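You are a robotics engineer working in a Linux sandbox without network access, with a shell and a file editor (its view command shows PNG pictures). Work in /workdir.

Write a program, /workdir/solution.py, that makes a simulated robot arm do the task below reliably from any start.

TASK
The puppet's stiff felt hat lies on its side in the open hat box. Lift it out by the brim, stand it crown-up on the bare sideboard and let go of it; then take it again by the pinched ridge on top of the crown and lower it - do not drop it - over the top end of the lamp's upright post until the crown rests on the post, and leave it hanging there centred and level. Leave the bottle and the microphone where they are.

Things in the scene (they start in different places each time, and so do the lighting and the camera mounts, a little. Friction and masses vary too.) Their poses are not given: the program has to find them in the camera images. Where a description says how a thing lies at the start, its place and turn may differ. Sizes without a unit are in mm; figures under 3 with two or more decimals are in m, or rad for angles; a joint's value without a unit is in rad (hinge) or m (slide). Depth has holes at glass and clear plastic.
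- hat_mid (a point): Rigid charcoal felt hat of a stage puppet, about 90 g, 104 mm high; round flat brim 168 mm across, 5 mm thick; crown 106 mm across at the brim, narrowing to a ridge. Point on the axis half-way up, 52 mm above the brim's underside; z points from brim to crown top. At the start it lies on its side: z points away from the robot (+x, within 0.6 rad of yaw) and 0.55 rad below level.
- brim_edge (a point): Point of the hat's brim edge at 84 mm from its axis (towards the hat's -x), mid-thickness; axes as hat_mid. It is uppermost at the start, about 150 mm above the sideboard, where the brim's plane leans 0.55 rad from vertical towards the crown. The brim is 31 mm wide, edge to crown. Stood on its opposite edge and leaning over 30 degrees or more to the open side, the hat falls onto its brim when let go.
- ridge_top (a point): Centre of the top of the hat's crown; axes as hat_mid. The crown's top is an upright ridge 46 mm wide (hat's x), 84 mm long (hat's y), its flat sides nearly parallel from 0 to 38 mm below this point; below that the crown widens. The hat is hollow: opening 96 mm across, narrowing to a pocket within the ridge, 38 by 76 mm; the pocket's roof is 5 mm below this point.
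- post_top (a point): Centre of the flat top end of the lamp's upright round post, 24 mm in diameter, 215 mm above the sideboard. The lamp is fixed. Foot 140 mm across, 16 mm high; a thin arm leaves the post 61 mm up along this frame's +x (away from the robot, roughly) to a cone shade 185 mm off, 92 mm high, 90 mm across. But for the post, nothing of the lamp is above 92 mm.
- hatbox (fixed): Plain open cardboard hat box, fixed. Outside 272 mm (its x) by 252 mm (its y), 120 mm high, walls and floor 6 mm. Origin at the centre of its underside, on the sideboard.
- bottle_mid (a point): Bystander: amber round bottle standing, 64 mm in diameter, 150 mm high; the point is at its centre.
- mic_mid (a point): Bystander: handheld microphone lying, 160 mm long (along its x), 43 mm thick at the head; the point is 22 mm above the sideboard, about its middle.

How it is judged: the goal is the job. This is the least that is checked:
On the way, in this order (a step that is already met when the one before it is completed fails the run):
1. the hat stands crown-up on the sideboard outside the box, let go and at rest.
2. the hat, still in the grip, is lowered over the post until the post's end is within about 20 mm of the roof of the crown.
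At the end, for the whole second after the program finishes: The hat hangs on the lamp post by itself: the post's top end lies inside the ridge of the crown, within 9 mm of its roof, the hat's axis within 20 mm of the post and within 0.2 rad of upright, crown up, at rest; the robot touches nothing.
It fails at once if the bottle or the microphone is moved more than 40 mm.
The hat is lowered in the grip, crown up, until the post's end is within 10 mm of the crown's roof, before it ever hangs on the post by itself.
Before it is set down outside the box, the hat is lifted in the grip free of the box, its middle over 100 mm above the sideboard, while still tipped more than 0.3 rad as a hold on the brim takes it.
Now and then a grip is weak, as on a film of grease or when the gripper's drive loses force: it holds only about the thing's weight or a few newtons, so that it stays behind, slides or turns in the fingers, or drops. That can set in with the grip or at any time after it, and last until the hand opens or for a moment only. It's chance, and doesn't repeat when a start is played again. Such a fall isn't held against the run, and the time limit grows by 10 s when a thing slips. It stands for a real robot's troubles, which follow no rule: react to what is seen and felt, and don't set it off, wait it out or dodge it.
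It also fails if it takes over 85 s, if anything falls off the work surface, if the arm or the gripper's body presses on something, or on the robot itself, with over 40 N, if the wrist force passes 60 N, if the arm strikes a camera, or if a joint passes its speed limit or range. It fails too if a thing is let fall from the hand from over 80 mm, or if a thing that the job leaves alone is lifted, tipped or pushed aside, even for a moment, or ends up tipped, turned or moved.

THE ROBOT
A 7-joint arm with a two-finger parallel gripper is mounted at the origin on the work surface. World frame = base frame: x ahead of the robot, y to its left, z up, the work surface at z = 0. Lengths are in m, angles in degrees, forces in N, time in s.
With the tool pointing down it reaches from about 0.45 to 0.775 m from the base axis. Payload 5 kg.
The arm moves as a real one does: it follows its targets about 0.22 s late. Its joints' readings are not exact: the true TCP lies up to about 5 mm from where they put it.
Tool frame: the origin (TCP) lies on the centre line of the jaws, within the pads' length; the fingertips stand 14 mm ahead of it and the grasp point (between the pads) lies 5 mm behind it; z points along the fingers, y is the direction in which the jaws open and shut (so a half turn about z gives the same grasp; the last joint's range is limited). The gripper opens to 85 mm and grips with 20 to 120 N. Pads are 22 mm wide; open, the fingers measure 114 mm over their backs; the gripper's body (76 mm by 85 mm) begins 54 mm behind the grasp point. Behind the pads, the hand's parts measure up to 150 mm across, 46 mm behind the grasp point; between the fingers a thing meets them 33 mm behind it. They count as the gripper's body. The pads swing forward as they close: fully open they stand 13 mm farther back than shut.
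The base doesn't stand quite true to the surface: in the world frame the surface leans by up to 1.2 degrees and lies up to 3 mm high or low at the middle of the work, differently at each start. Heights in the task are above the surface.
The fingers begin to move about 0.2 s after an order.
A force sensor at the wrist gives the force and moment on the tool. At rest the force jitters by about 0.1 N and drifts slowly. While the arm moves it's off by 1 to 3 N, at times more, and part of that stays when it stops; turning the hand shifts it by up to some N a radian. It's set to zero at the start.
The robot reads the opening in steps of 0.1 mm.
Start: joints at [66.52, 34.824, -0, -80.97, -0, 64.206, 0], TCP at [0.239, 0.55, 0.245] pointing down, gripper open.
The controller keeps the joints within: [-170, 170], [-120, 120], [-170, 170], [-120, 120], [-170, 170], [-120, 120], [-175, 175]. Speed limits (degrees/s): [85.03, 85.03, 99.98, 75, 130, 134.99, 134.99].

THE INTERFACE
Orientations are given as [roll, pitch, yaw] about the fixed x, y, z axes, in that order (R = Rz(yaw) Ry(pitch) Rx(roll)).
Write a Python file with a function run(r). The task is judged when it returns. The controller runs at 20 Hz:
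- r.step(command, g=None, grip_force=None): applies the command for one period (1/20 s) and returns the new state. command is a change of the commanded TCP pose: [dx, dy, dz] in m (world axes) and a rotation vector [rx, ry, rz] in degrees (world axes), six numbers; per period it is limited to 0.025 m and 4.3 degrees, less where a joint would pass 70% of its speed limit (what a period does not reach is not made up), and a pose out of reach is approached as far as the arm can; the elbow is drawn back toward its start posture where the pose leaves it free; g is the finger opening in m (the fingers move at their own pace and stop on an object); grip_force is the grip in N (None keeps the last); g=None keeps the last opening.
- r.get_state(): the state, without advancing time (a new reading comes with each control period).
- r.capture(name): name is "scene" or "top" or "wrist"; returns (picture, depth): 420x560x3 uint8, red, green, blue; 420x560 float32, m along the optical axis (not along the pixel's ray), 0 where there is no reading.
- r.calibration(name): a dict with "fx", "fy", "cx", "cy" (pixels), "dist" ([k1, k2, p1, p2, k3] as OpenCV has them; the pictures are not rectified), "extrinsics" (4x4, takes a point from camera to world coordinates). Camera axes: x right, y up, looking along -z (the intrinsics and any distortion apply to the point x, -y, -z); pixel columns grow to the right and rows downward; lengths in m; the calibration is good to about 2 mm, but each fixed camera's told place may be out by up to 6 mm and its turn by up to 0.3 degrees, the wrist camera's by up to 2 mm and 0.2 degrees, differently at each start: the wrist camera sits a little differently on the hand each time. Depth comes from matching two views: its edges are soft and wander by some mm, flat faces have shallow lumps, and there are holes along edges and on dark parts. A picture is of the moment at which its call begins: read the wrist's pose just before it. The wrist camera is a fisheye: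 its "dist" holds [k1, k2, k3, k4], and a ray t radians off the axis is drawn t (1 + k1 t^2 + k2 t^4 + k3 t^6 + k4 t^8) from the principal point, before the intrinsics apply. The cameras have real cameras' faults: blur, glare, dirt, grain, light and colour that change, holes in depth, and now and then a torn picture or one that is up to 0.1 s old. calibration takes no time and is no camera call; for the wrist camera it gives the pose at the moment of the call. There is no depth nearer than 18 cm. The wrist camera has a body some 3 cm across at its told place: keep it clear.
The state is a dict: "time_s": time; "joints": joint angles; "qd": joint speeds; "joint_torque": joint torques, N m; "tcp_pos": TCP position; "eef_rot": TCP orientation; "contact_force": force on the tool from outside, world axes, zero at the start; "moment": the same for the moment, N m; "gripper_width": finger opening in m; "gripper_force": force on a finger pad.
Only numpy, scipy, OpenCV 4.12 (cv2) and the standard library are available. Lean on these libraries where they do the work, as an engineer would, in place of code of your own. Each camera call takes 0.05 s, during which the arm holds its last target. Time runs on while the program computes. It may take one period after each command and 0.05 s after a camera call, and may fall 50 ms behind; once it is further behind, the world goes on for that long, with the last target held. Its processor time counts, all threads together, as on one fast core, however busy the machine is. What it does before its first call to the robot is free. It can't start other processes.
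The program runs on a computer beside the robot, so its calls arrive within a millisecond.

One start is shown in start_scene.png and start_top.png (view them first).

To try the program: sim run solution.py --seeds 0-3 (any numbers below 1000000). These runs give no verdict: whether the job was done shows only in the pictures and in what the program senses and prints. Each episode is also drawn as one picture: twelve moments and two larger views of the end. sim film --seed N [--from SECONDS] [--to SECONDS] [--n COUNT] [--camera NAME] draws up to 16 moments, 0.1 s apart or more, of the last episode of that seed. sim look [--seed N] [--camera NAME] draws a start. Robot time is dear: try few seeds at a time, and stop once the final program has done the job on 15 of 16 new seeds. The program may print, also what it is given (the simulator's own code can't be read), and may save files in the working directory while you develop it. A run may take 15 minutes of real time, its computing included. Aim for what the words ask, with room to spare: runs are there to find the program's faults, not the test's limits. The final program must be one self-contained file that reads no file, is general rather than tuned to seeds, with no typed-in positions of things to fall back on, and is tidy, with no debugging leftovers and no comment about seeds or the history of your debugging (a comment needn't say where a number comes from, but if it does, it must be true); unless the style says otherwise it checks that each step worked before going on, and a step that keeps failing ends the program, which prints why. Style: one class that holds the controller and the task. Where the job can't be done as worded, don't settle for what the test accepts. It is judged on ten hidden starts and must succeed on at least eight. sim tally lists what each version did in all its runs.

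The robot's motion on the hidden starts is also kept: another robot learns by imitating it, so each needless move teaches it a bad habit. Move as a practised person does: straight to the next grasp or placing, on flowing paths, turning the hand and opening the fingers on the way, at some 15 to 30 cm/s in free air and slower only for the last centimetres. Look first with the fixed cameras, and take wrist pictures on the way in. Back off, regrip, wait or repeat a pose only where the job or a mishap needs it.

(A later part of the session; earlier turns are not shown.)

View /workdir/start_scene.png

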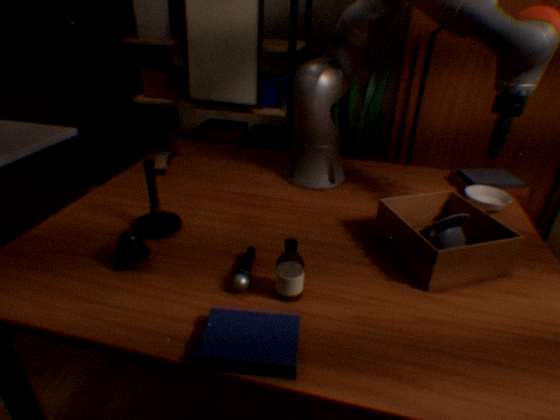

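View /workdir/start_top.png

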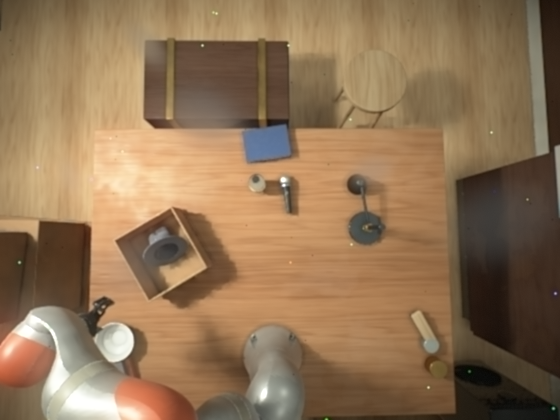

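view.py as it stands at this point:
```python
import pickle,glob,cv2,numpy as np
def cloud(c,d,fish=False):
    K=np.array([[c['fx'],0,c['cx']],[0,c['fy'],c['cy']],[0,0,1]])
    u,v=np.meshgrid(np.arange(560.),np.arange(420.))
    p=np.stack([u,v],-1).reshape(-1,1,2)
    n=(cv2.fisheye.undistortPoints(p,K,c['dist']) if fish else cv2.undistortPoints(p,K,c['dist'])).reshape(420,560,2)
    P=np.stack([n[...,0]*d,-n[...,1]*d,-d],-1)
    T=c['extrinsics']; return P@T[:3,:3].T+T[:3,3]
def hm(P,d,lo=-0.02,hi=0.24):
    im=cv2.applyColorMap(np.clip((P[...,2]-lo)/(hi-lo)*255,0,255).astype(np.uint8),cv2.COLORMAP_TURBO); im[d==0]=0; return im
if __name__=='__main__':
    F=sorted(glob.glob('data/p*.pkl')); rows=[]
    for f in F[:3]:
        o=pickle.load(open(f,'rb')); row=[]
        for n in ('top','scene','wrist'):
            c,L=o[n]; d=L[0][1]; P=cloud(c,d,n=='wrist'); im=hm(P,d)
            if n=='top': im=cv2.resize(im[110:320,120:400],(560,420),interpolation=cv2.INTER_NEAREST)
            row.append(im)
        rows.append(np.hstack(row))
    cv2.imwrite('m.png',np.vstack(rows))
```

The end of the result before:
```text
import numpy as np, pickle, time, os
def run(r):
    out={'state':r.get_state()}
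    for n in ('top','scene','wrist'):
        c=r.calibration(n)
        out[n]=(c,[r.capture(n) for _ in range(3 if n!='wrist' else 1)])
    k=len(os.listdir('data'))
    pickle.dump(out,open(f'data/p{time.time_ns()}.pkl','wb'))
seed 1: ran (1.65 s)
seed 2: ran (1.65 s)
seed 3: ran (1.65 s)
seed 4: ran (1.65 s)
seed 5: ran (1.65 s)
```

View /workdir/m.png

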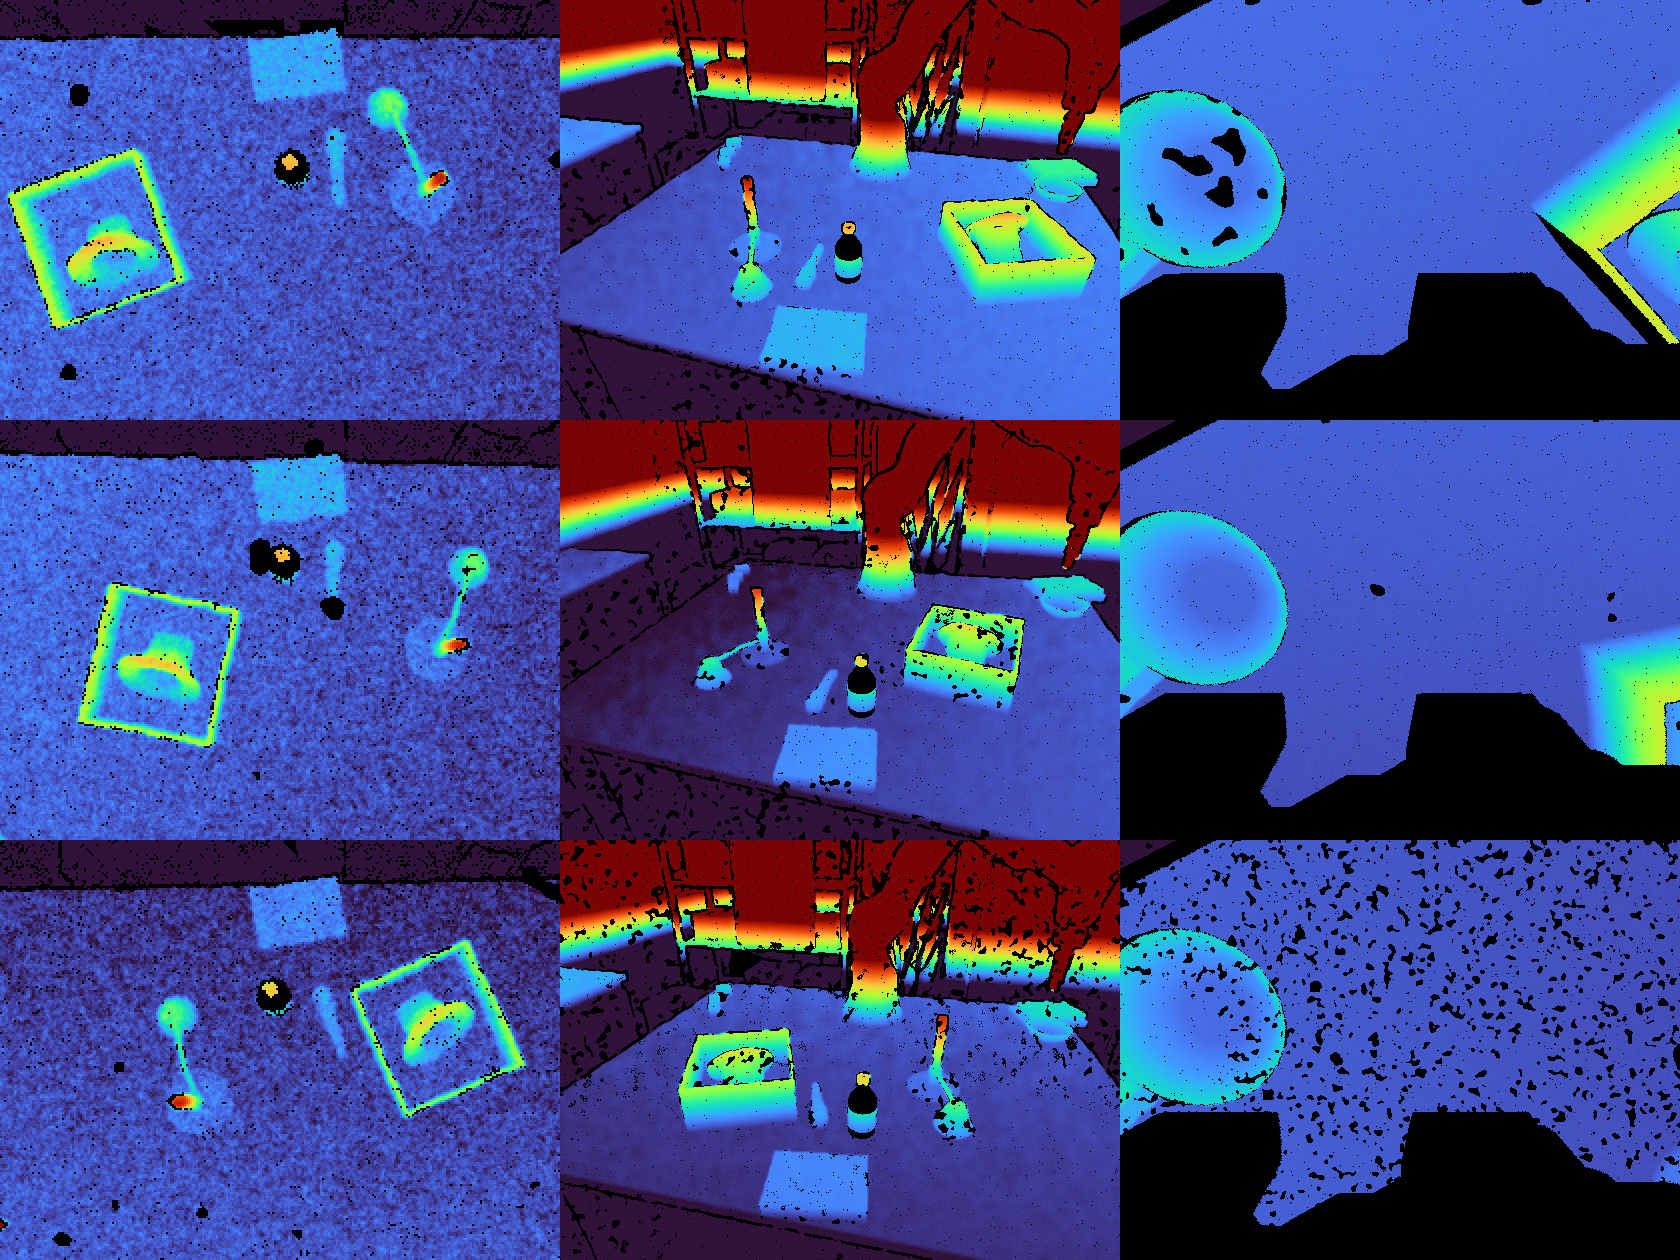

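```bash
cd /workdir; cat > a1.py <<'E'
from view import *
from scipy.spatial.transform import Rotation as Ro
F=sorted(glob.glob('data/p*.pkl'))
ims=[]
for f in F:
    o=pickle.load(open(f,'rb'))
    s=o['state']; T=np.eye(4); T[:3,:3]=Ro.from_euler('xyz',s['eef_rot'],degrees=True).as_matrix(); T[:3,3]=s['tcp_pos']
    X=np.linalg.inv(T)@o['wrist'][0]['extrinsics']; print('cam in tool',X[:3,3].round(4),X[:3,2].round(3))
    im=np.zeros((500,700,3),np.uint8)
    for n in ('top','scene','wrist'):
        c,L=o[n]; d=L[0][1]; P=cloud(c,d,n=='wrist')
        m=(d>0)&(abs(P[...,2])<.03)&(P[...,0]>.2)&(P[...,0]<.8)&(abs(P[...,1])<.65)
        Q=P[m]; k=np.ones(len(Q),bool)
        for t in (.02,.012,.012):
            A=np.c_[Q[:,0]-.55,Q[:,1],np.ones(len(Q))]; w=np.linalg.lstsq(A[k],Q[k,2],rcond=None)[0]; e=Q[:,2]-A@w; k=abs(e)<t
        tv=''
        if len(L)>1:
            mm=m&(L[1][1]>0); tv=np.median(abs(L[1][1]-d)[mm])*1.48/1.41
        print(' ',n,np.degrees(w[:2]).round(2),(w[2]*1e3).round(1),'res',(e[k].std()*1e3).round(1),'temporal',tv, c['extrinsics'][:3,3].round(3))
        if n!='wrist':
            h=P[...,2]-(w[0]*(P[...,0]-.55)+w[1]*P[...,1]+w[2]); Q=P[(d>0)&(h>.06)&(h<.25)]
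            u=((.7-Q[:,1])*500).astype(int); v=((1-Q[:,0])*500).astype(int); k=(u>=0)&(u<700)&(v>=0)&(v<500)
            im[v[k],u[k],1 if n=='top' else 2]=255
    ims.append(im)
cv2.imwrite('m.png',np.vstack([np.hstack(ims[i:i+2]) for i in (0,2,4)]))
E
python3 a1.py
```

View /workdir/m.png

```text
cam in tool [ 0.0699  0.0024 -0.1284] [ 0.273 -0.    -0.962]
  top [0.01 0.76] 4.9 res 5.4 temporal 0.005916403 [ 0.48  -0.04   1.283]
  scene [-0.29  0.85] 11.6 res 2.0 temporal 0.0020355114 [1.359 0.181 0.623]
  wrist [0.17 0.53] 6.4 res 1.6 temporal  [0.269 0.613 0.374]
cam in tool [ 0.0699  0.0024 -0.1284] [ 0.273 -0.    -0.962]
  top [0.34 0.86] 4.9 res 5.5 temporal 0.0061826743 [ 0.469 -0.017  1.306]
  scene [0.18 1.11] -6.0 res 2.0 temporal 0.0020392027 [1.376 0.186 0.609]
  wrist [0.44 0.88] -0.1 res 1.1 temporal  [0.269 0.613 0.374]
cam in tool [ 0.0699  0.0024 -0.1284] [ 0.273 -0.    -0.962]
  top [-1.01  0.19] -2.2 res 5.5 temporal 0.00625969 [ 0.484 -0.014  1.303]
  scene [-0.87  0.08] -3.0 res 2.0 temporal 0.0019521764 [1.371 0.168 0.566]
  wrist [-0.88  0.15] -0.4 res 0.9 temporal  [0.269 0.613 0.374]
cam in tool [ 0.0699  0.0024 -0.1284] [ 0.273 -0.    -0.962]
  top [1.13 0.1 ] -2.8 res 5.5 temporal 0.0061938106 [ 0.461 -0.023  1.303]
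  scene [1.19 0.22] -5.2 res 1.9 temporal 0.002043457 [1.365 0.176 0.62 ]
  wrist [1.16 0.57] -2.8 res 0.9 temporal  [0.269 0.613 0.374]
cam in tool [ 0.0699  0.0024 -0.1284] [ 0.273 -0.    -0.962]
  top [-0.72 -0.2 ] 3.8 res 5.5 temporal 0.0062798983 [ 0.479 -0.024  1.309]
  scene [-0.84 -0.14] 7.3 res 2.1 temporal 0.0020454277 [1.382 0.206 0.597]
  wrist [-0.59 -0.03] 2.9 res 1.1 temporal  [0.269 0.613 0.374]
cam in tool [ 0.0699  0.0024 -0.1284] [ 0.273 -0.    -0.962]
  top [-0.15  0.97] -0.2 res 5.4 temporal 0.0060360245 [ 0.473 -0.026  1.292]
  scene [-0.17  0.9 ] 1.1 res 1.9 temporal 0.0020396095 [1.366 0.166 0.606]
  wrist [0.12 1.27] -3.2 res 0.8 temporal  [0.269 0.613 0.374]
```

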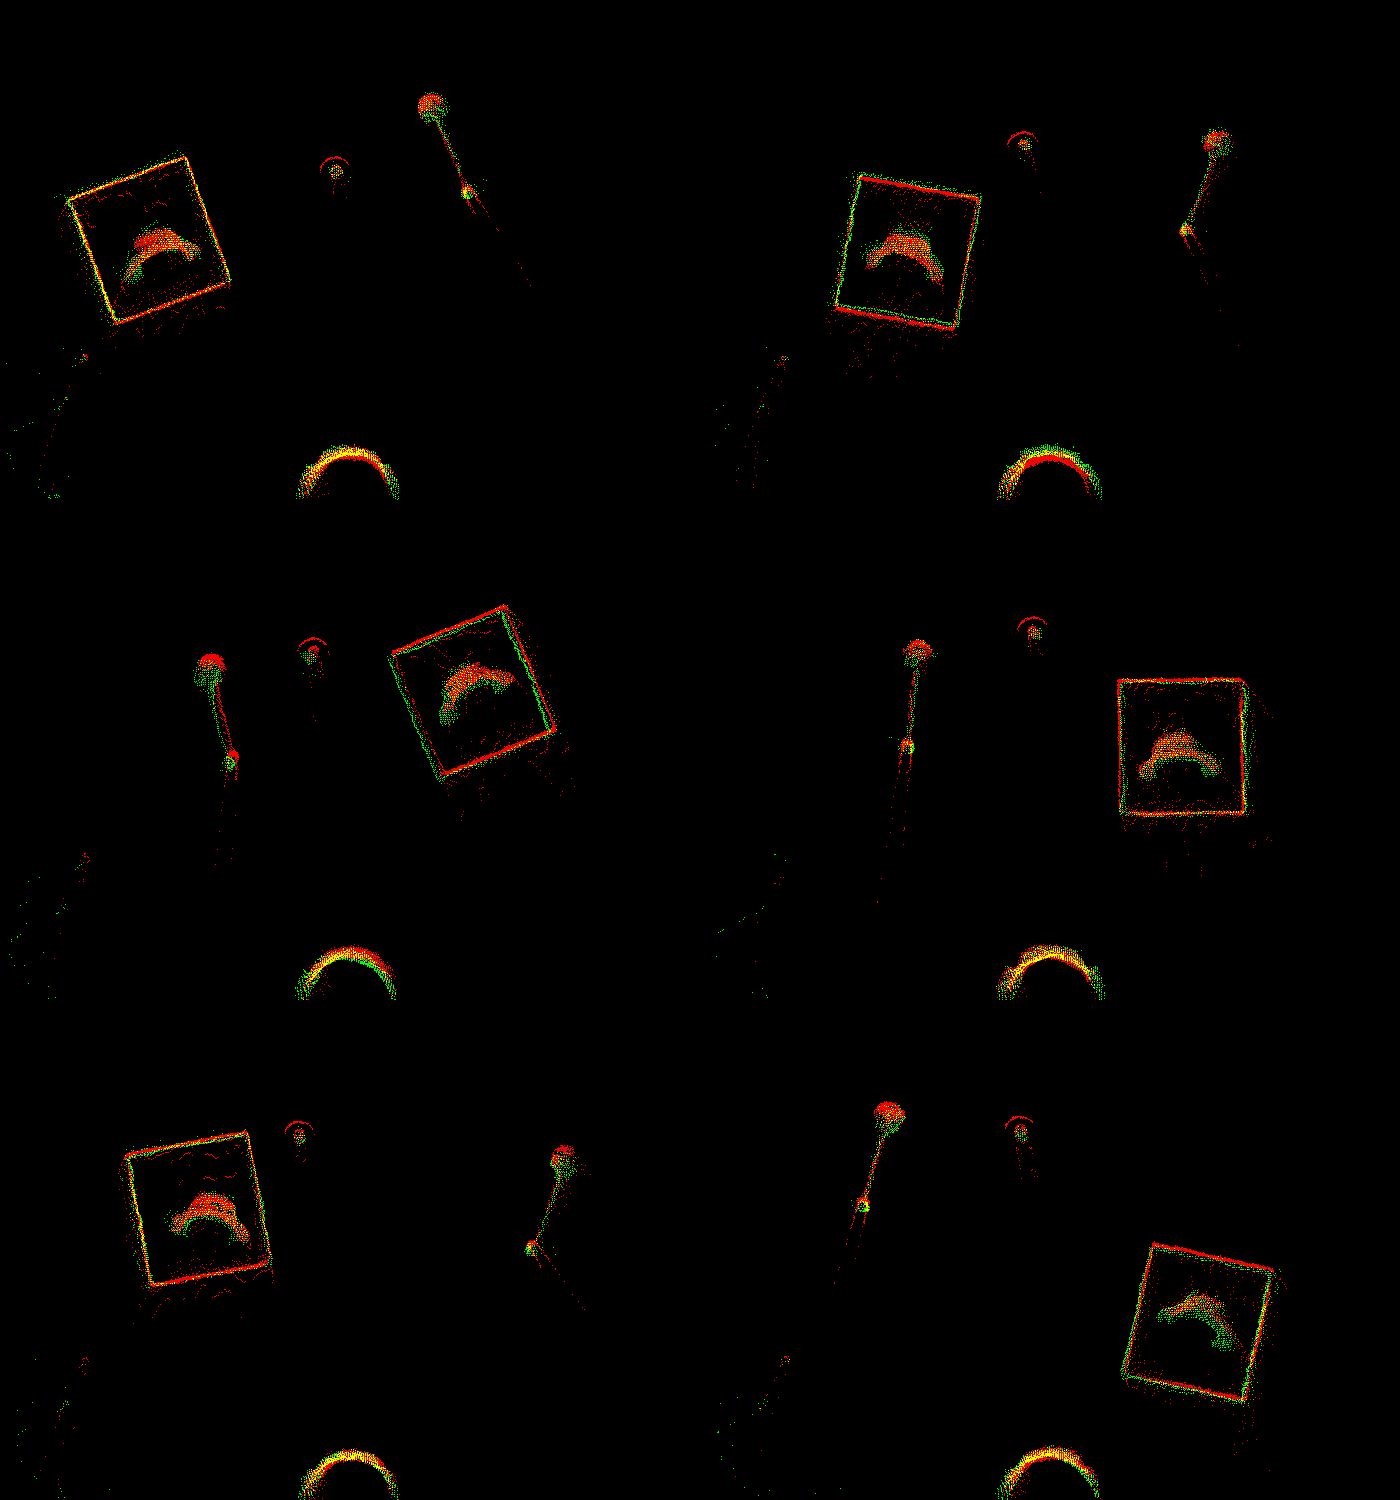

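```bash
cd /workdir; cat > probe2.py <<'E'
import numpy as np, pickle, time
from scipy.spatial.transform import Rotation as Ro, Slerp
def run(r):
    s=r.get_state(); P=[s['tcp_pos'].copy(),Ro.from_euler('xyz',s['eef_rot'],degrees=True)]
    log=[];pics=[]
    def step(p,R,g=None):
        s=r.step(np.r_[p-P[0],(R*P[1].inv()).as_rotvec(degrees=True)],g); P[:]=p,R; log.append((p,R.as_quat(),s))
    def snap():
        c=r.calibration('wrist'); s=r.get_state(); pics.append((c,s,r.capture('wrist')))
    def go(p,yaw,tilt,T,g=None,shots=()):
        R=Ro.from_euler('z',yaw,degrees=True)*Ro.from_euler('x',180+tilt,degrees=True)
        p0,R0=P; sl=Slerp([0,1],Ro.concatenate([R0,R])); n=int(T*20)
        for i in range(1,n+1):
            u=i/n; u=u**3*(10-15*u+6*u*u); step(p0+(np.array(p)-p0)*u,sl(u),g)
            if i in shots: snap()
        for i in range(12): step(*P)
        snap()
    go([.56,.37,.27],105,-31,2.2,.045,shots=(25,32,38))
    go([.68,.40,.19],105,-45,1.5)
    go([.42,.33,.25],105,15,2.5)
    go([.55,.05,.20],10,50,3.0)
    go([.60,-.12,.34],10,0,2.2,.085)
    pickle.dump((log,pics),open('data/q0.pkl','wb'))
E
sim run probe2.py --seeds 0-0
```

```text
seed 0: ran (16.1 s)
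  peaks (forces smoothed over 0.04 s; joint_speed as a share of its limit): {'wrist_N': 1.59, 'joint_speed': 0.4}
seed 0 drawn, picture: /workdir/pics/film_7_0.png
1 run
```

```bash
cd /workdir; cat > a2.py <<'E'
from view import *
log,pics=pickle.load(open('data/q0.pkl','rb'))
ims=[]
for c,s,(im,d) in pics[1:]:
    ims.append(im[...,::-1]); ims.append(hm(cloud(c,d,True),d))
ims+= [ims[0]*0]*2
cv2.imwrite('m.png',cv2.resize(np.vstack([np.hstack(ims[i:i+4]) for i in (0,4,8,12)]),None,fx=.8,fy=.8))
np.set_printoptions(precision=2,suppress=True,linewidth=200)
for p,q,s in log[::5]: print(round(s['time_s'],2),(s['tcp_pos']-p)*1e3,s['joints'],s['contact_force'],s['gripper_width'])
E
python3 a2.py
```

View /workdir/m.png

View /workdir/pics/film_7_0.png

```text
0.05 [-0.04  0.02 -0.  ] [ 66.52  34.82   0.   -80.97   0.    64.21   0.  ] [-0.03 -0.   -0.01] 0.085426
0.3 [-5.67  3.19 -0.44] [ 66.48  34.79  -0.02 -81.02  -0.08  64.16  -0.14] [-0.56 -0.07  0.02] 0.073205
0.55 [-21.58  12.18  -1.7 ] [ 65.95  34.37  -0.28 -81.6   -1.02  63.62  -1.73] [-0.81  0.57 -0.73] 0.045012
0.8 [-39.7   22.64  -3.19] [ 64.37  33.21  -1.04 -83.27  -3.65  61.76  -6.32] [-1.18  0.77 -0.5 ] 0.045012
1.05 [-52.17  30.14  -4.29] [ 61.49  31.41  -2.29 -86.08  -7.83  57.77 -14.04] [-0.7   0.56 -0.  ] 0.045012
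1.35 [-41.97  24.71  -3.61] [ 56.43  29.26  -4.   -90.   -13.35  49.95 -25.82] [ 1.02 -0.77 -1.23] 0.045012
1.6 [-44.66  26.09  -3.74] [ 52.12  28.27  -4.88 -92.32 -16.48  43.31 -34.56] [-0.51  0.99 -0.07] 0.045012
1.9 [-26.76  15.57  -2.23] [ 46.88  27.88  -5.22 -94.   -18.64  35.91 -44.03] [-0.25 -0.25 -0.23] 0.045012
2.2 [-9.42  5.37 -0.81] [ 43.41  27.99  -5.09 -94.58 -19.18  31.45 -50.06] [-1.09 -0.24 -0.2 ] 0.045012
2.45 [-1.6   0.87 -0.15] [ 42.53  28.08  -5.22 -94.69 -19.02  30.14 -52.05] [-0.76  0.14 -0.42] 0.045012
2.7 [-0.16  0.08 -0.02] [ 42.63  28.1   -5.57 -94.7  -18.67  29.88 -52.63] [-0.63  0.12 -0.45] 0.045012
2.95 [-0.02  0.01 -0.  ] [ 42.89  28.12  -5.95 -94.7  -18.31  29.81 -52.93] [-0.7  -0.   -0.48] 0.045012
3.25 [-3.82 -0.95  2.58] [ 43.18  28.19  -6.35 -94.69 -18.    29.68 -53.16] [-0.78 -0.21  0.07] 0.045012
3.5 [-16.73  -4.16  11.31] [ 43.66  29.25  -7.31 -94.37 -18.28  28.08 -52.77] [-1.1   0.3  -0.04] 0.045012
3.75 [-27.71  -6.99  18.75] [ 44.75  32.55  -9.77 -93.23 -19.54  23.47 -51.12] [-1.15  0.03 -0.32] 0.045012
4.0 [-28.01  -7.21  18.88] [ 46.54  37.76 -13.83 -91.08 -20.82  16.95 -48.55] [-1.47  0.56 -0.42] 0.045012
4.25 [-17.47  -4.59  11.57] [ 48.38  43.02 -18.08 -88.54 -20.89  11.17 -46.43] [-0.14 -0.43 -0.24] 0.045012
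4.5 [-4.57 -1.23  2.86] [ 49.45  46.13 -20.65 -86.9  -19.99   8.1  -45.82] [-0.23  0.03 -0.75] 0.045012
4.75 [-0.52 -0.14  0.27] [ 49.81  46.9  -21.44 -86.49 -18.95   7.36 -46.37] [-0.83 -0.2  -0.12] 0.045012
5.0 [-0.05 -0.01  0.03] [ 49.97  47.02 -21.71 -86.45 -17.98   7.24 -47.19] [-0.96  0.08 -0.3 ] 0.045012
5.3 [ 0.49  0.14 -0.12] [ 50.11  47.07 -21.93 -86.44 -16.99   7.2  -48.07] [-0.81  0.11 -0.5 ] 0.045012
5.55 [ 6.37  1.7  -1.55] [ 49.89  46.79 -21.56 -86.5  -16.29   7.73 -49.  ] [-0.51  0.09 -0.05] 0.045012
5.8 [17.44  4.51 -4.33] [ 48.26  45.16 -18.87 -86.74 -15.63  10.87 -51.17] [-0.28  0.12 -0.53] 0.045012
6.05 [29.36  7.33 -7.42] [ 44.85  42.13 -13.43 -86.93 -14.23  18.07 -55.09] [-0.57  0.08 -0.27] 0.045012
6.3 [38.13  9.35 -9.61] [ 40.87  38.87  -7.34 -86.47 -11.13  29.08 -60.08] [-1.5  -0.71 -0.16] 0.045012
6.55 [ 40.97  10.14 -10.44] [ 37.71  36.5   -2.74 -85.1   -6.99  42.22 -64.54] [-1.89 -0.8  -0.34] 0.045012
6.8 [37.18  9.44 -9.65] [ 35.67  35.35   0.09 -83.32  -3.08  55.17 -67.49] [-1.27 -0.29 -0.21] 0.045012
7.05 [28.02  7.3  -7.32] [ 34.42  35.12   1.74 -81.87   0.    65.81 -69.05] [-1.03 -0.54  0.65] 0.045012
7.3 [16.15  4.28 -4.18] [ 33.71  35.28   2.66 -81.07   2.09  72.99 -69.73] [-1.06 -0.36 -0.25] 0.045012
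7.55 [ 5.46  1.45 -1.4 ] [ 33.4   35.44   3.07 -80.77   3.19  76.65 -69.98] [-0.69  0.26 -0.  ] 0.045012
7.8 [ 0.73  0.19 -0.19] [ 33.34  35.5    3.14 -80.7    3.55  77.73 -70.05] [-0.6   0.37 -0.13] 0.045012
8.05 [ 0.07  0.02 -0.02] [ 33.37  35.5    3.1  -80.69   3.62  77.87 -70.09] [-0.59  0.28 -0.22] 0.045012
8.35 [-0.    0.01  0.  ] [ 33.41  35.5    3.03 -80.69   3.66  77.89 -70.12] [-0.71  0.05  0.18] 0.045012
8.6 [-0.97  2.08  0.37] [ 33.38  35.5    2.98 -80.7    3.75  77.89 -70.11] [-0.73  0.14 -0.05] 0.045012
8.85 [-3.99  8.55  1.52] [ 32.69  35.53   2.8  -80.85   4.49  77.9  -69.95] [-1.4   0.69 -0.23] 0.045012
9.1 [-8.06 17.33  3.05] [ 30.45  35.66   2.38 -81.28   6.71  77.96 -69.39] [-1.42  0.53  0.01] 0.045012
9.35 [-12.06  25.96   4.5 ] [ 26.24  36.06   1.7  -81.98  10.66  78.14 -68.32] [-0.31  0.59 -0.06] 0.045012
9.6 [-15.1   32.6    5.58] [ 20.18  36.94   0.86 -82.77  16.09  78.59 -66.64] [ 0.65 -0.23  1.4 ] 0.045012
9.85 [-16.61  36.01   6.12] [ 12.86  38.46   0.02 -83.39  22.32  79.33 -64.22] [-0.13  0.28  0.79] 0.045012
10.1 [-16.29  35.57   6.03] [  5.15  40.51  -0.6  -83.71  28.59  80.16 -60.92] [ 1.03 -0.1   0.41] 0.045012
10.35 [-14.22  31.27   5.32] [ -2.07  42.72  -0.8  -83.77  34.19  80.75 -56.91] [ 0.55 -1.34 -0.36] 0.045012
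10.6 [-10.77  23.76   4.04] [ -8.14  44.67  -0.47 -83.72  38.58  80.82 -52.74] [ 1.16 -1.22  0.3 ] 0.045012
10.85 [-6.68 14.66  2.49] [-12.72  46.08   0.39 -83.67  41.39  80.42 -49.13] [ 0.38 -1.35 -0.39] 0.045012
11.1 [-2.85  6.15  1.02] [-15.81  46.89   1.69 -83.65  42.55  79.78 -46.61] [ 0.69 -1.58 -0.26] 0.045012
11.35 [-0.54  1.09  0.15] [-17.67  47.22   3.26 -83.65  42.34  79.14 -45.22] [ 0.39 -0.73 -0.05] 0.045012
11.6 [-0.07  0.11 -0.01] [-18.86  47.32   4.88 -83.65  41.48  78.58 -44.46] [ 0.6  -0.52  0.06] 0.045012
11.85 [-0.02  0.01 -0.02] [-19.85  47.4    6.38 -83.65  40.57  78.08 -43.86] [ 0.68 -0.53  0.11] 0.045012
12.15 [-0.32  1.04 -0.88] [-20.79  47.48   7.83 -83.64  39.66  77.61 -43.28] [ 0.92 -0.48 -0.07] 0.045012
12.4 [-2.29  7.63 -6.35] [-21.35  47.1    8.69 -83.51  38.48  77.22 -42.42] [ 0.17 -0.19 -0.6 ] 0.079013
12.65 [ -5.2   17.42 -14.53] [-21.24  45.32   8.58 -82.89  35.82  76.84 -40.35] [ 0.87 -0.2  -0.23] 0.084942
12.9 [ -7.68  25.83 -21.76] [-20.09  42.12   7.18 -81.41  31.08  76.63 -36.86] [ 0.52 -0.48 -0.69] 0.084942
13.15 [ -8.81  29.65 -25.27] [-17.9   38.47   4.81 -79.01  24.38  76.68 -32.57] [ 1.51 -0.85 -0.12] 0.084942
13.4 [ -8.18  27.53 -23.67] [-15.13  35.43   2.09 -76.18  16.7   76.87 -28.47] [ 0.89 -0.49  0.06] 0.084942
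13.65 [ -5.99  20.2  -17.39] [-12.48  33.47  -0.32 -73.69   9.6   76.98 -25.32] [ 0.29 -0.65 -0.15] 0.084942
13.9 [-3.05 10.35 -8.84] [-10.63  32.46  -1.92 -72.06   4.52  76.95 -23.36] [ 0.19 -0.91  0.45] 0.084942
14.15 [-0.71  2.46 -2.06] [ -9.84  32.07  -2.53 -71.34   2.06  76.89 -22.47] [ 0.69 -0.05  0.11] 0.084942
14.4 [-0.08  0.24 -0.22] [ -9.79  31.99  -2.47 -71.19   1.42  76.87 -22.21] [ 0.91 -0.77 -0.19] 0.084942
14.65 [-0.01  0.02 -0.02] [ -9.91  31.98  -2.27 -71.17   1.24  76.87 -22.11] [ 0.69 -0.77 -0.18] 0.084942
```

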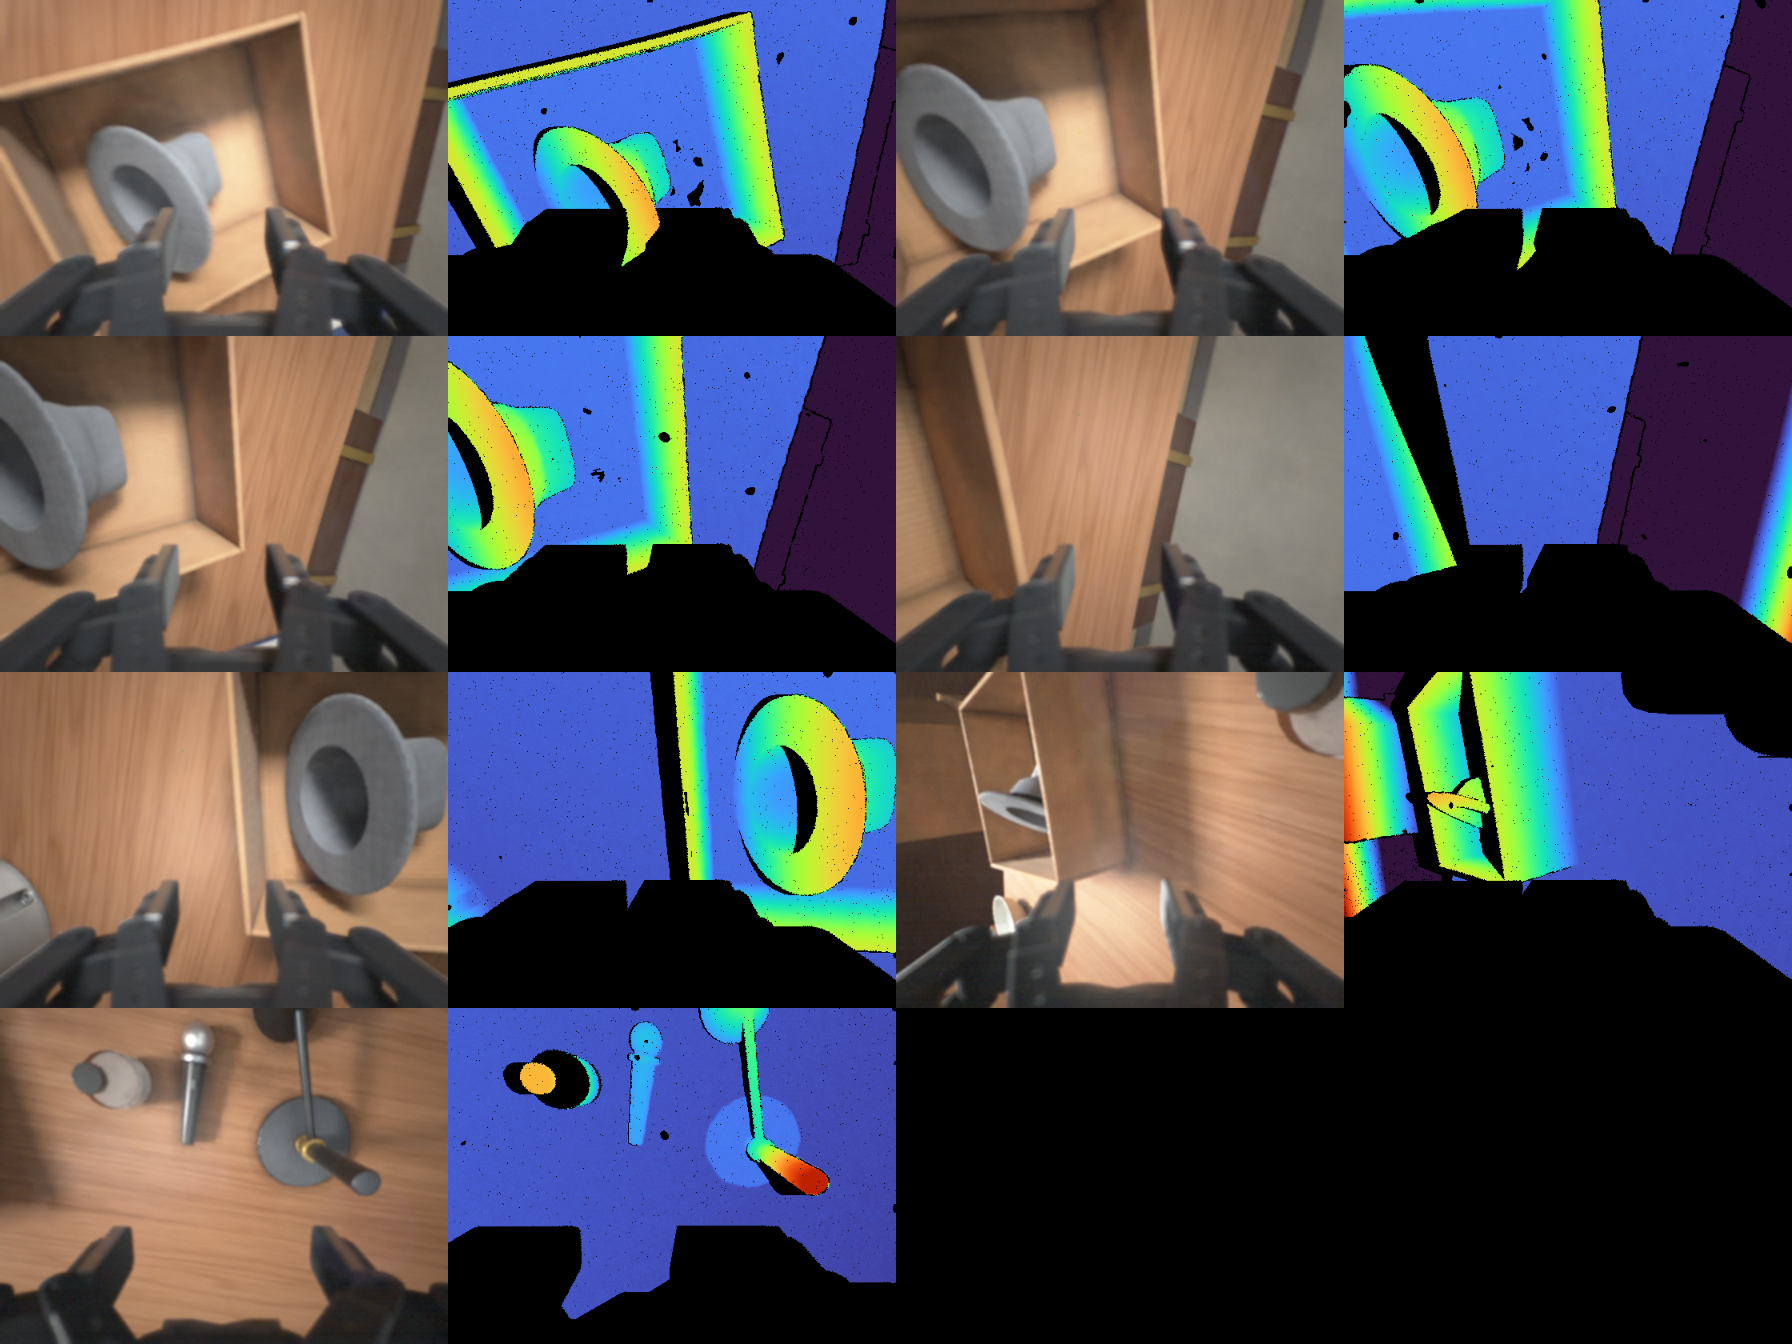

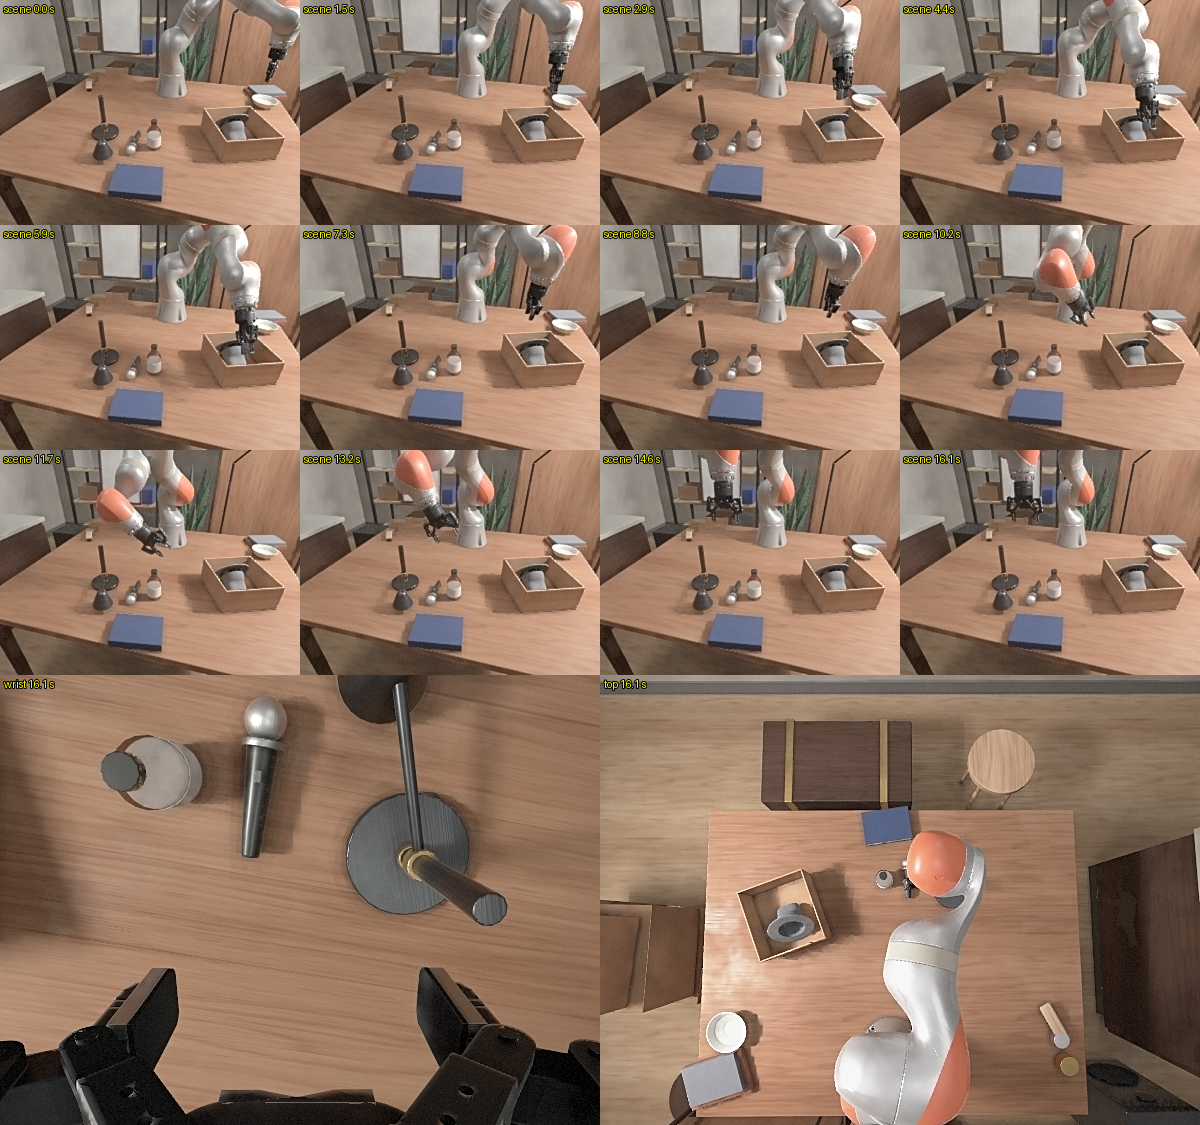

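```bash
cd /workdir; cat > a3.py <<'E'
from view import *
from scipy.spatial.transform import Rotation as Ro
from scipy.optimize import least_squares
np.set_printoptions(precision=3,suppress=True,linewidth=200)
log,pics=pickle.load(open('data/q0.pkl','rb'))
AX=[2,1,2,-1,2,1,2]; D=[.36,0,.42,0,.4,0,.2857]
def fk(q,D=D):
    R=np.eye(3);p=np.zeros(3);A=[];O=[]
    for a,d,t in zip(AX,D,q):
        ax=np.eye(3)[abs(a)]*np.sign(a); A.append(R@ax);O.append(p.copy())
        R=R@Ro.from_rotvec(ax*t).as_matrix(); p=p+R[:,2]*d
    A=np.array(A);J=np.vstack([np.cross(A,p-np.array(O)).T,A.T])
    return p,R@np.diag([-1,-1,1]),J
for p,q,s in log[::60]:
    a,R,_=fk(np.radians(s['joints'])); print((a-s['tcp_pos'])*1e3,(Ro.from_matrix(R).inv()*Ro.from_euler('xyz',s['eef_rot'],degrees=True)).as_rotvec(degrees=True))
q0=np.radians(log[0][2]['joints'])
for k in (.01,.02,.025,.03,.04,.05):
    q=q0.copy();Q=[]
    for p,qu,s in log:
        for it in range(2):
            a,R,J=fk(q); e=np.r_[p-a,(Ro.from_quat(qu)*Ro.from_matrix(R).inv()).as_rotvec()]
            Jp=np.linalg.pinv(J); q=q+Jp@e+(it==0)*k*(np.eye(7)-Jp@J)@(q0-q)
        Q.append(np.degrees(q))
    Q=np.array(Q); M=np.array([s['joints'] for _,_,s in log]); print(k,abs(Q[:-3]-M[3:]).max(0))
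# lag
t=np.array([s['time_s'] for _,_,s in log]); C=np.array([p for p,_,_ in log]); M=np.array([s['tcp_pos'] for _,_,s in log])
n=np.round(t/.05).astype(int); Cf=C[np.searchsorted(n,np.arange(1,n[-1]+1),side='right')-1]
A=np.stack([Cf[np.maximum(n-1-j,0)] for j in range(12)],-1).reshape(-1,12); w=np.linalg.lstsq(A,M.ravel(),rcond=None)[0]; print(w,abs(A@w-M.ravel()).max())
print(np.diff(t).round(2)[np.diff(t)>.06])
E
python3 a3.py
```

```text
[-0.  -0.  -0.3] [ 0. -0. -0.]
[ 0.149  0.04  -0.257] [0. 0. 0.]
[ 0.137  0.036 -0.265] [0. 0. 0.]
[-0.099  0.015 -0.283] [ 0. -0. -0.]
[-0.039  0.224 -0.196] [ 0. -0. -0.]
0.01 [10.624  1.336 17.412  0.797 14.093  4.106 11.824]
0.02 [11.272  1.379 18.502  0.797 15.728  4.227 13.224]
0.025 [11.348  1.394 18.631  0.797 16.284  4.258 13.709]
0.03 [11.374  1.405 18.674  0.797 16.722  4.279 14.099]
0.04 [11.379  1.419 18.682  0.797 17.342  4.299 14.668]
0.05 [11.385  1.428 18.673  0.797 17.737  4.296 15.043]
[ 0.059 -0.04   0.228  0.217  0.177  0.126  0.082  0.051  0.07  -0.016 -0.01   0.057] 0.0012027812143461103
[0.1 0.1 0.1 0.1 0.1 0.1 0.1]
```

```bash
cd /workdir; cat >> a3.py <<'E'
D[6]=.2854
Q=np.radians([s['joints'] for _,_,s in log]); X=[];Y=[]
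for i in range(1,len(Q)):
    qm=(Q[i]+Q[i-1])/2; J=fk(qm)[2]; nv=np.linalg.svd(J)[2][-1]; nv*=np.sign(nv[2])
    X.append(nv*(q0-qm));Y.append(nv@(Q[i]-Q[i-1]))
    if i%8==0: print(i,nv,np.degrees(Y[-1]).round(3),np.degrees(X[-1].sum()).round(2))
X=np.array(X);Y=np.array(Y); w=np.linalg.lstsq(X[:-4],Y[4:],rcond=None)[0]; print(w,np.degrees((X[:-4]@w-Y[4:]).std()))
E
python3 a3.py | tail -38
```

```text
[ 0.059 -0.04   0.228  0.217  0.177  0.126  0.082  0.051  0.07  -0.016 -0.01   0.057] 0.0012027812143461103
[0.1 0.1 0.1 0.1 0.1 0.1 0.1]
8 [-0.463 -0.     0.702 -0.    -0.444  0.002  0.308] -0.002 0.0
16 [-0.474 -0.005  0.699  0.    -0.438  0.019  0.308] -0.022 0.1
24 [-0.487 -0.014  0.685  0.    -0.438  0.05   0.313] -0.058 0.56
32 [-0.477 -0.02   0.646  0.    -0.478  0.071  0.348] -0.19 1.98
40 [-0.446 -0.019  0.598 -0.    -0.53   0.072  0.396] -0.113 4.6
48 [-0.435 -0.019  0.584 -0.    -0.544  0.07   0.41 ] -0.139 6.19
56 [-0.434 -0.022  0.582  0.    -0.546  0.068  0.412] -0.242 7.34
64 [-0.422 -0.025  0.57  -0.    -0.559  0.067  0.423] -0.113 8.72
72 [-0.33  -0.035  0.462 -0.    -0.647  0.067  0.503] -0.145 13.28
80 [-0.177 -0.038  0.265  0.    -0.724  0.047  0.609] -0.212 17.41
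88 [-0.11  -0.031  0.171 -0.    -0.733  0.03   0.647] -0.272 19.36
96 [-0.104 -0.03   0.162 -0.    -0.733  0.026  0.651] -0.252 21.34
104 [-0.106 -0.031  0.165 -0.    -0.733  0.025  0.65 ] -0.208 23.16
112 [-0.177 -0.039  0.271  0.    -0.727  0.036  0.603] -0.136 23.9
120 [-0.335 -0.029  0.498  0.    -0.644  0.045  0.471] -0.005 17.87
128 [-0.435 -0.005  0.647 -0.    -0.516  0.023  0.354] -0.012 8.92
136 [-0.467  0.009  0.706 -0.    -0.434 -0.001  0.307] -0.029 5.02
144 [-0.475  0.014  0.725  0.    -0.399 -0.015  0.298] -0.023 4.31
152 [-0.477  0.015  0.728 -0.    -0.391 -0.018  0.297] -0.02 4.37
160 [-0.477  0.015  0.729  0.    -0.391 -0.019  0.297] -0.029 4.5
168 [-0.477  0.014  0.729 -0.    -0.391 -0.02   0.297] -0.009 4.62
176 [-0.478  0.011  0.728 -0.    -0.389 -0.036  0.298] 0.037 4.74
184 [-0.48   0.006  0.725  0.    -0.387 -0.074  0.297] 0.149 4.49
192 [-0.476 -0.001  0.721  0.    -0.39  -0.129  0.292] 0.302 3.42
200 [-0.468 -0.004  0.714 -0.    -0.4   -0.184  0.28 ] 0.445 1.37
208 [-0.46  -0.001  0.706  0.    -0.411 -0.222  0.267] 0.523 -1.68
216 [-0.456  0.011  0.7    0.    -0.421 -0.237  0.262] 0.523 -5.3
224 [-0.453  0.026  0.697  0.    -0.427 -0.234  0.267] 0.465 -8.78
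232 [-0.45   0.04   0.695  0.    -0.432 -0.226  0.274] 0.77 -11.91
240 [-0.448  0.05   0.694  0.    -0.436 -0.218  0.28 ] 0.335 -14.39
248 [-0.452  0.044  0.704  0.    -0.429 -0.184  0.284] 0.285 -17.73
256 [-0.46   0.023  0.723  0.    -0.415 -0.12   0.281] 0.215 -21.7
264 [-0.463  0.002  0.738 -0.    -0.406 -0.054  0.273] 0.139 -24.61
272 [-0.461 -0.009  0.744  0.    -0.405 -0.016  0.265] 0.087 -26.08
280 [-0.46  -0.011  0.745 -0.    -0.405 -0.006  0.263] 0.064 -26.79
[ 0.002 -0.048  0.044 -0.     0.035 -0.004  0.004] 0.036141338606334714
```

```bash
cd /workdir; cat >> a3.py <<'E'
D[6]=.286
print('---')
for W in ([0,0,.04,0,.04,0,0],[0,0,.05,0,.05,0,0],[0,0,.03,0,.03,0,0],[0,0,.05,0,0,0,0],[0,0,.044,0,.035,0,0],[0,0,.05,0,.035,0,0]):
    q=q0.copy();Q=[]
    for p,qu,s in log:
        for it in range(2):
            a,R,J=fk(q); e=np.r_[p-a,(Ro.from_quat(qu)*Ro.from_matrix(R).inv()).as_rotvec()]
            Jp=np.linalg.pinv(J); q=q+Jp@e+(it==0)*(np.eye(7)-Jp@J)@(np.array(W)*(q0-q))
        Q.append(np.degrees(q))
    Q=np.array(Q); M=np.array([s['joints'] for _,_,s in log]); print(W,abs(Q[:-3]-M[3:]).max(0))
E
python3 a3.py | tail -7
cat > a4.py <<'E'
from view import *
from scipy.spatial.transform import Rotation as Ro
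from scipy.optimize import least_squares
log,pics=pickle.load(open('data/q0.pkl','rb'))
Ps=[]
for i in (3,5,2):
    c,s,(im,d)=pics[i]; P=cloud(c,d,True)
    g=cv2.dilate(d,np.ones((5,5)))-cv2.erode(np.where(d>0,d,9),np.ones((5,5)))
    m=(d>0)&(g<.015)&(P[...,2]>.02)&(np.hypot(P[...,0]-.52,P[...,1]-.37)<.1); Ps.append(P[m])
P=Ps[1]
# brim plane
rng=np.random.default_rng(0);best=0
for _ in range(200):
    a=P[rng.choice(len(P),3)]; n=np.cross(a[1]-a[0],a[2]-a[0]); n/=np.linalg.norm(n); k=abs((P-a[0])@n)<.0015
    if k.sum()>best: best=k.sum();K=k
B=P[K]; c=B.mean(0); n=np.linalg.svd(B-c,full_matrices=False)[2][2]; n*=np.sign(n[0]); print(n,np.arcsin(n[2]))
x=np.array([0,0,-1.]); x-=n*(x@n); x/=np.linalg.norm(x); R=np.c_[x,np.cross(n,x),n]
L=(B-c)@R; (cx,cy),r=cv2.minEnclosingCircle(L[:,:2].astype(np.float32)*1000); c=c+R@np.array([cx,cy,0])/1000; print(c,r)
im=np.zeros((1100,1500,3),np.uint8)
for Q,col in zip(Ps,((0,255,0),(0,0,255),(255,150,0))):
    L=(Q-c)@R*1000
    for k,ox,oy,a,b in ((abs(L[:,1])<4,400,500,0,2),(abs(L[:,0]+5)<4,1120,500,1,2),(abs(L[:,2]-25)<1.5,250,800,0,1),(abs(L[:,2]-50)<1.5,750,800,0,1),(abs(L[:,2]-85)<1.5,1250,800,0,1)):
        u=(ox+L[k,a]*4).astype(int).clip(0,1499);v=(oy-L[k,b]*4).astype(int).clip(0,1099); im[v,u]=col; im[v-1,u]=col
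        for t in range(-60,61,10):
            cv2.circle(im,(ox+4*t,oy),1,(255,255,255)); cv2.circle(im,(ox,oy-4*t-(200 if oy==500 else 0)),1,(255,255,255))
cv2.imwrite('m.png',im)
E
python3 a4.py
```

View /workdir/m.png

```text
---
[0, 0, 0.04, 0, 0.04, 0, 0] [1.877 1.464 2.541 0.79  4.243 3.186 3.912]
[0, 0, 0.05, 0, 0.05, 0, 0] [3.148 1.527 4.834 0.79  5.763 3.176 5.154]
[0, 0, 0.03, 0, 0.03, 0, 0] [1.355 1.384 1.896 0.79  2.454 3.209 2.476]
[0, 0, 0.05, 0, 0, 0, 0] [10.639  1.524 15.778  0.79  19.887  4.675 16.652]
[0, 0, 0.044, 0, 0.035, 0, 0] [1.596 1.373 1.801 0.79  2.288 3.214 2.383]
[0, 0, 0.05, 0, 0.035, 0, 0] [1.601 1.34  1.547 0.79  1.803 3.229 2.298]
[ 0.79420343  0.32471084 -0.51361832] -0.539396556163374
[0.47809808 0.3578067  0.09416568] 96.37538146972656
```

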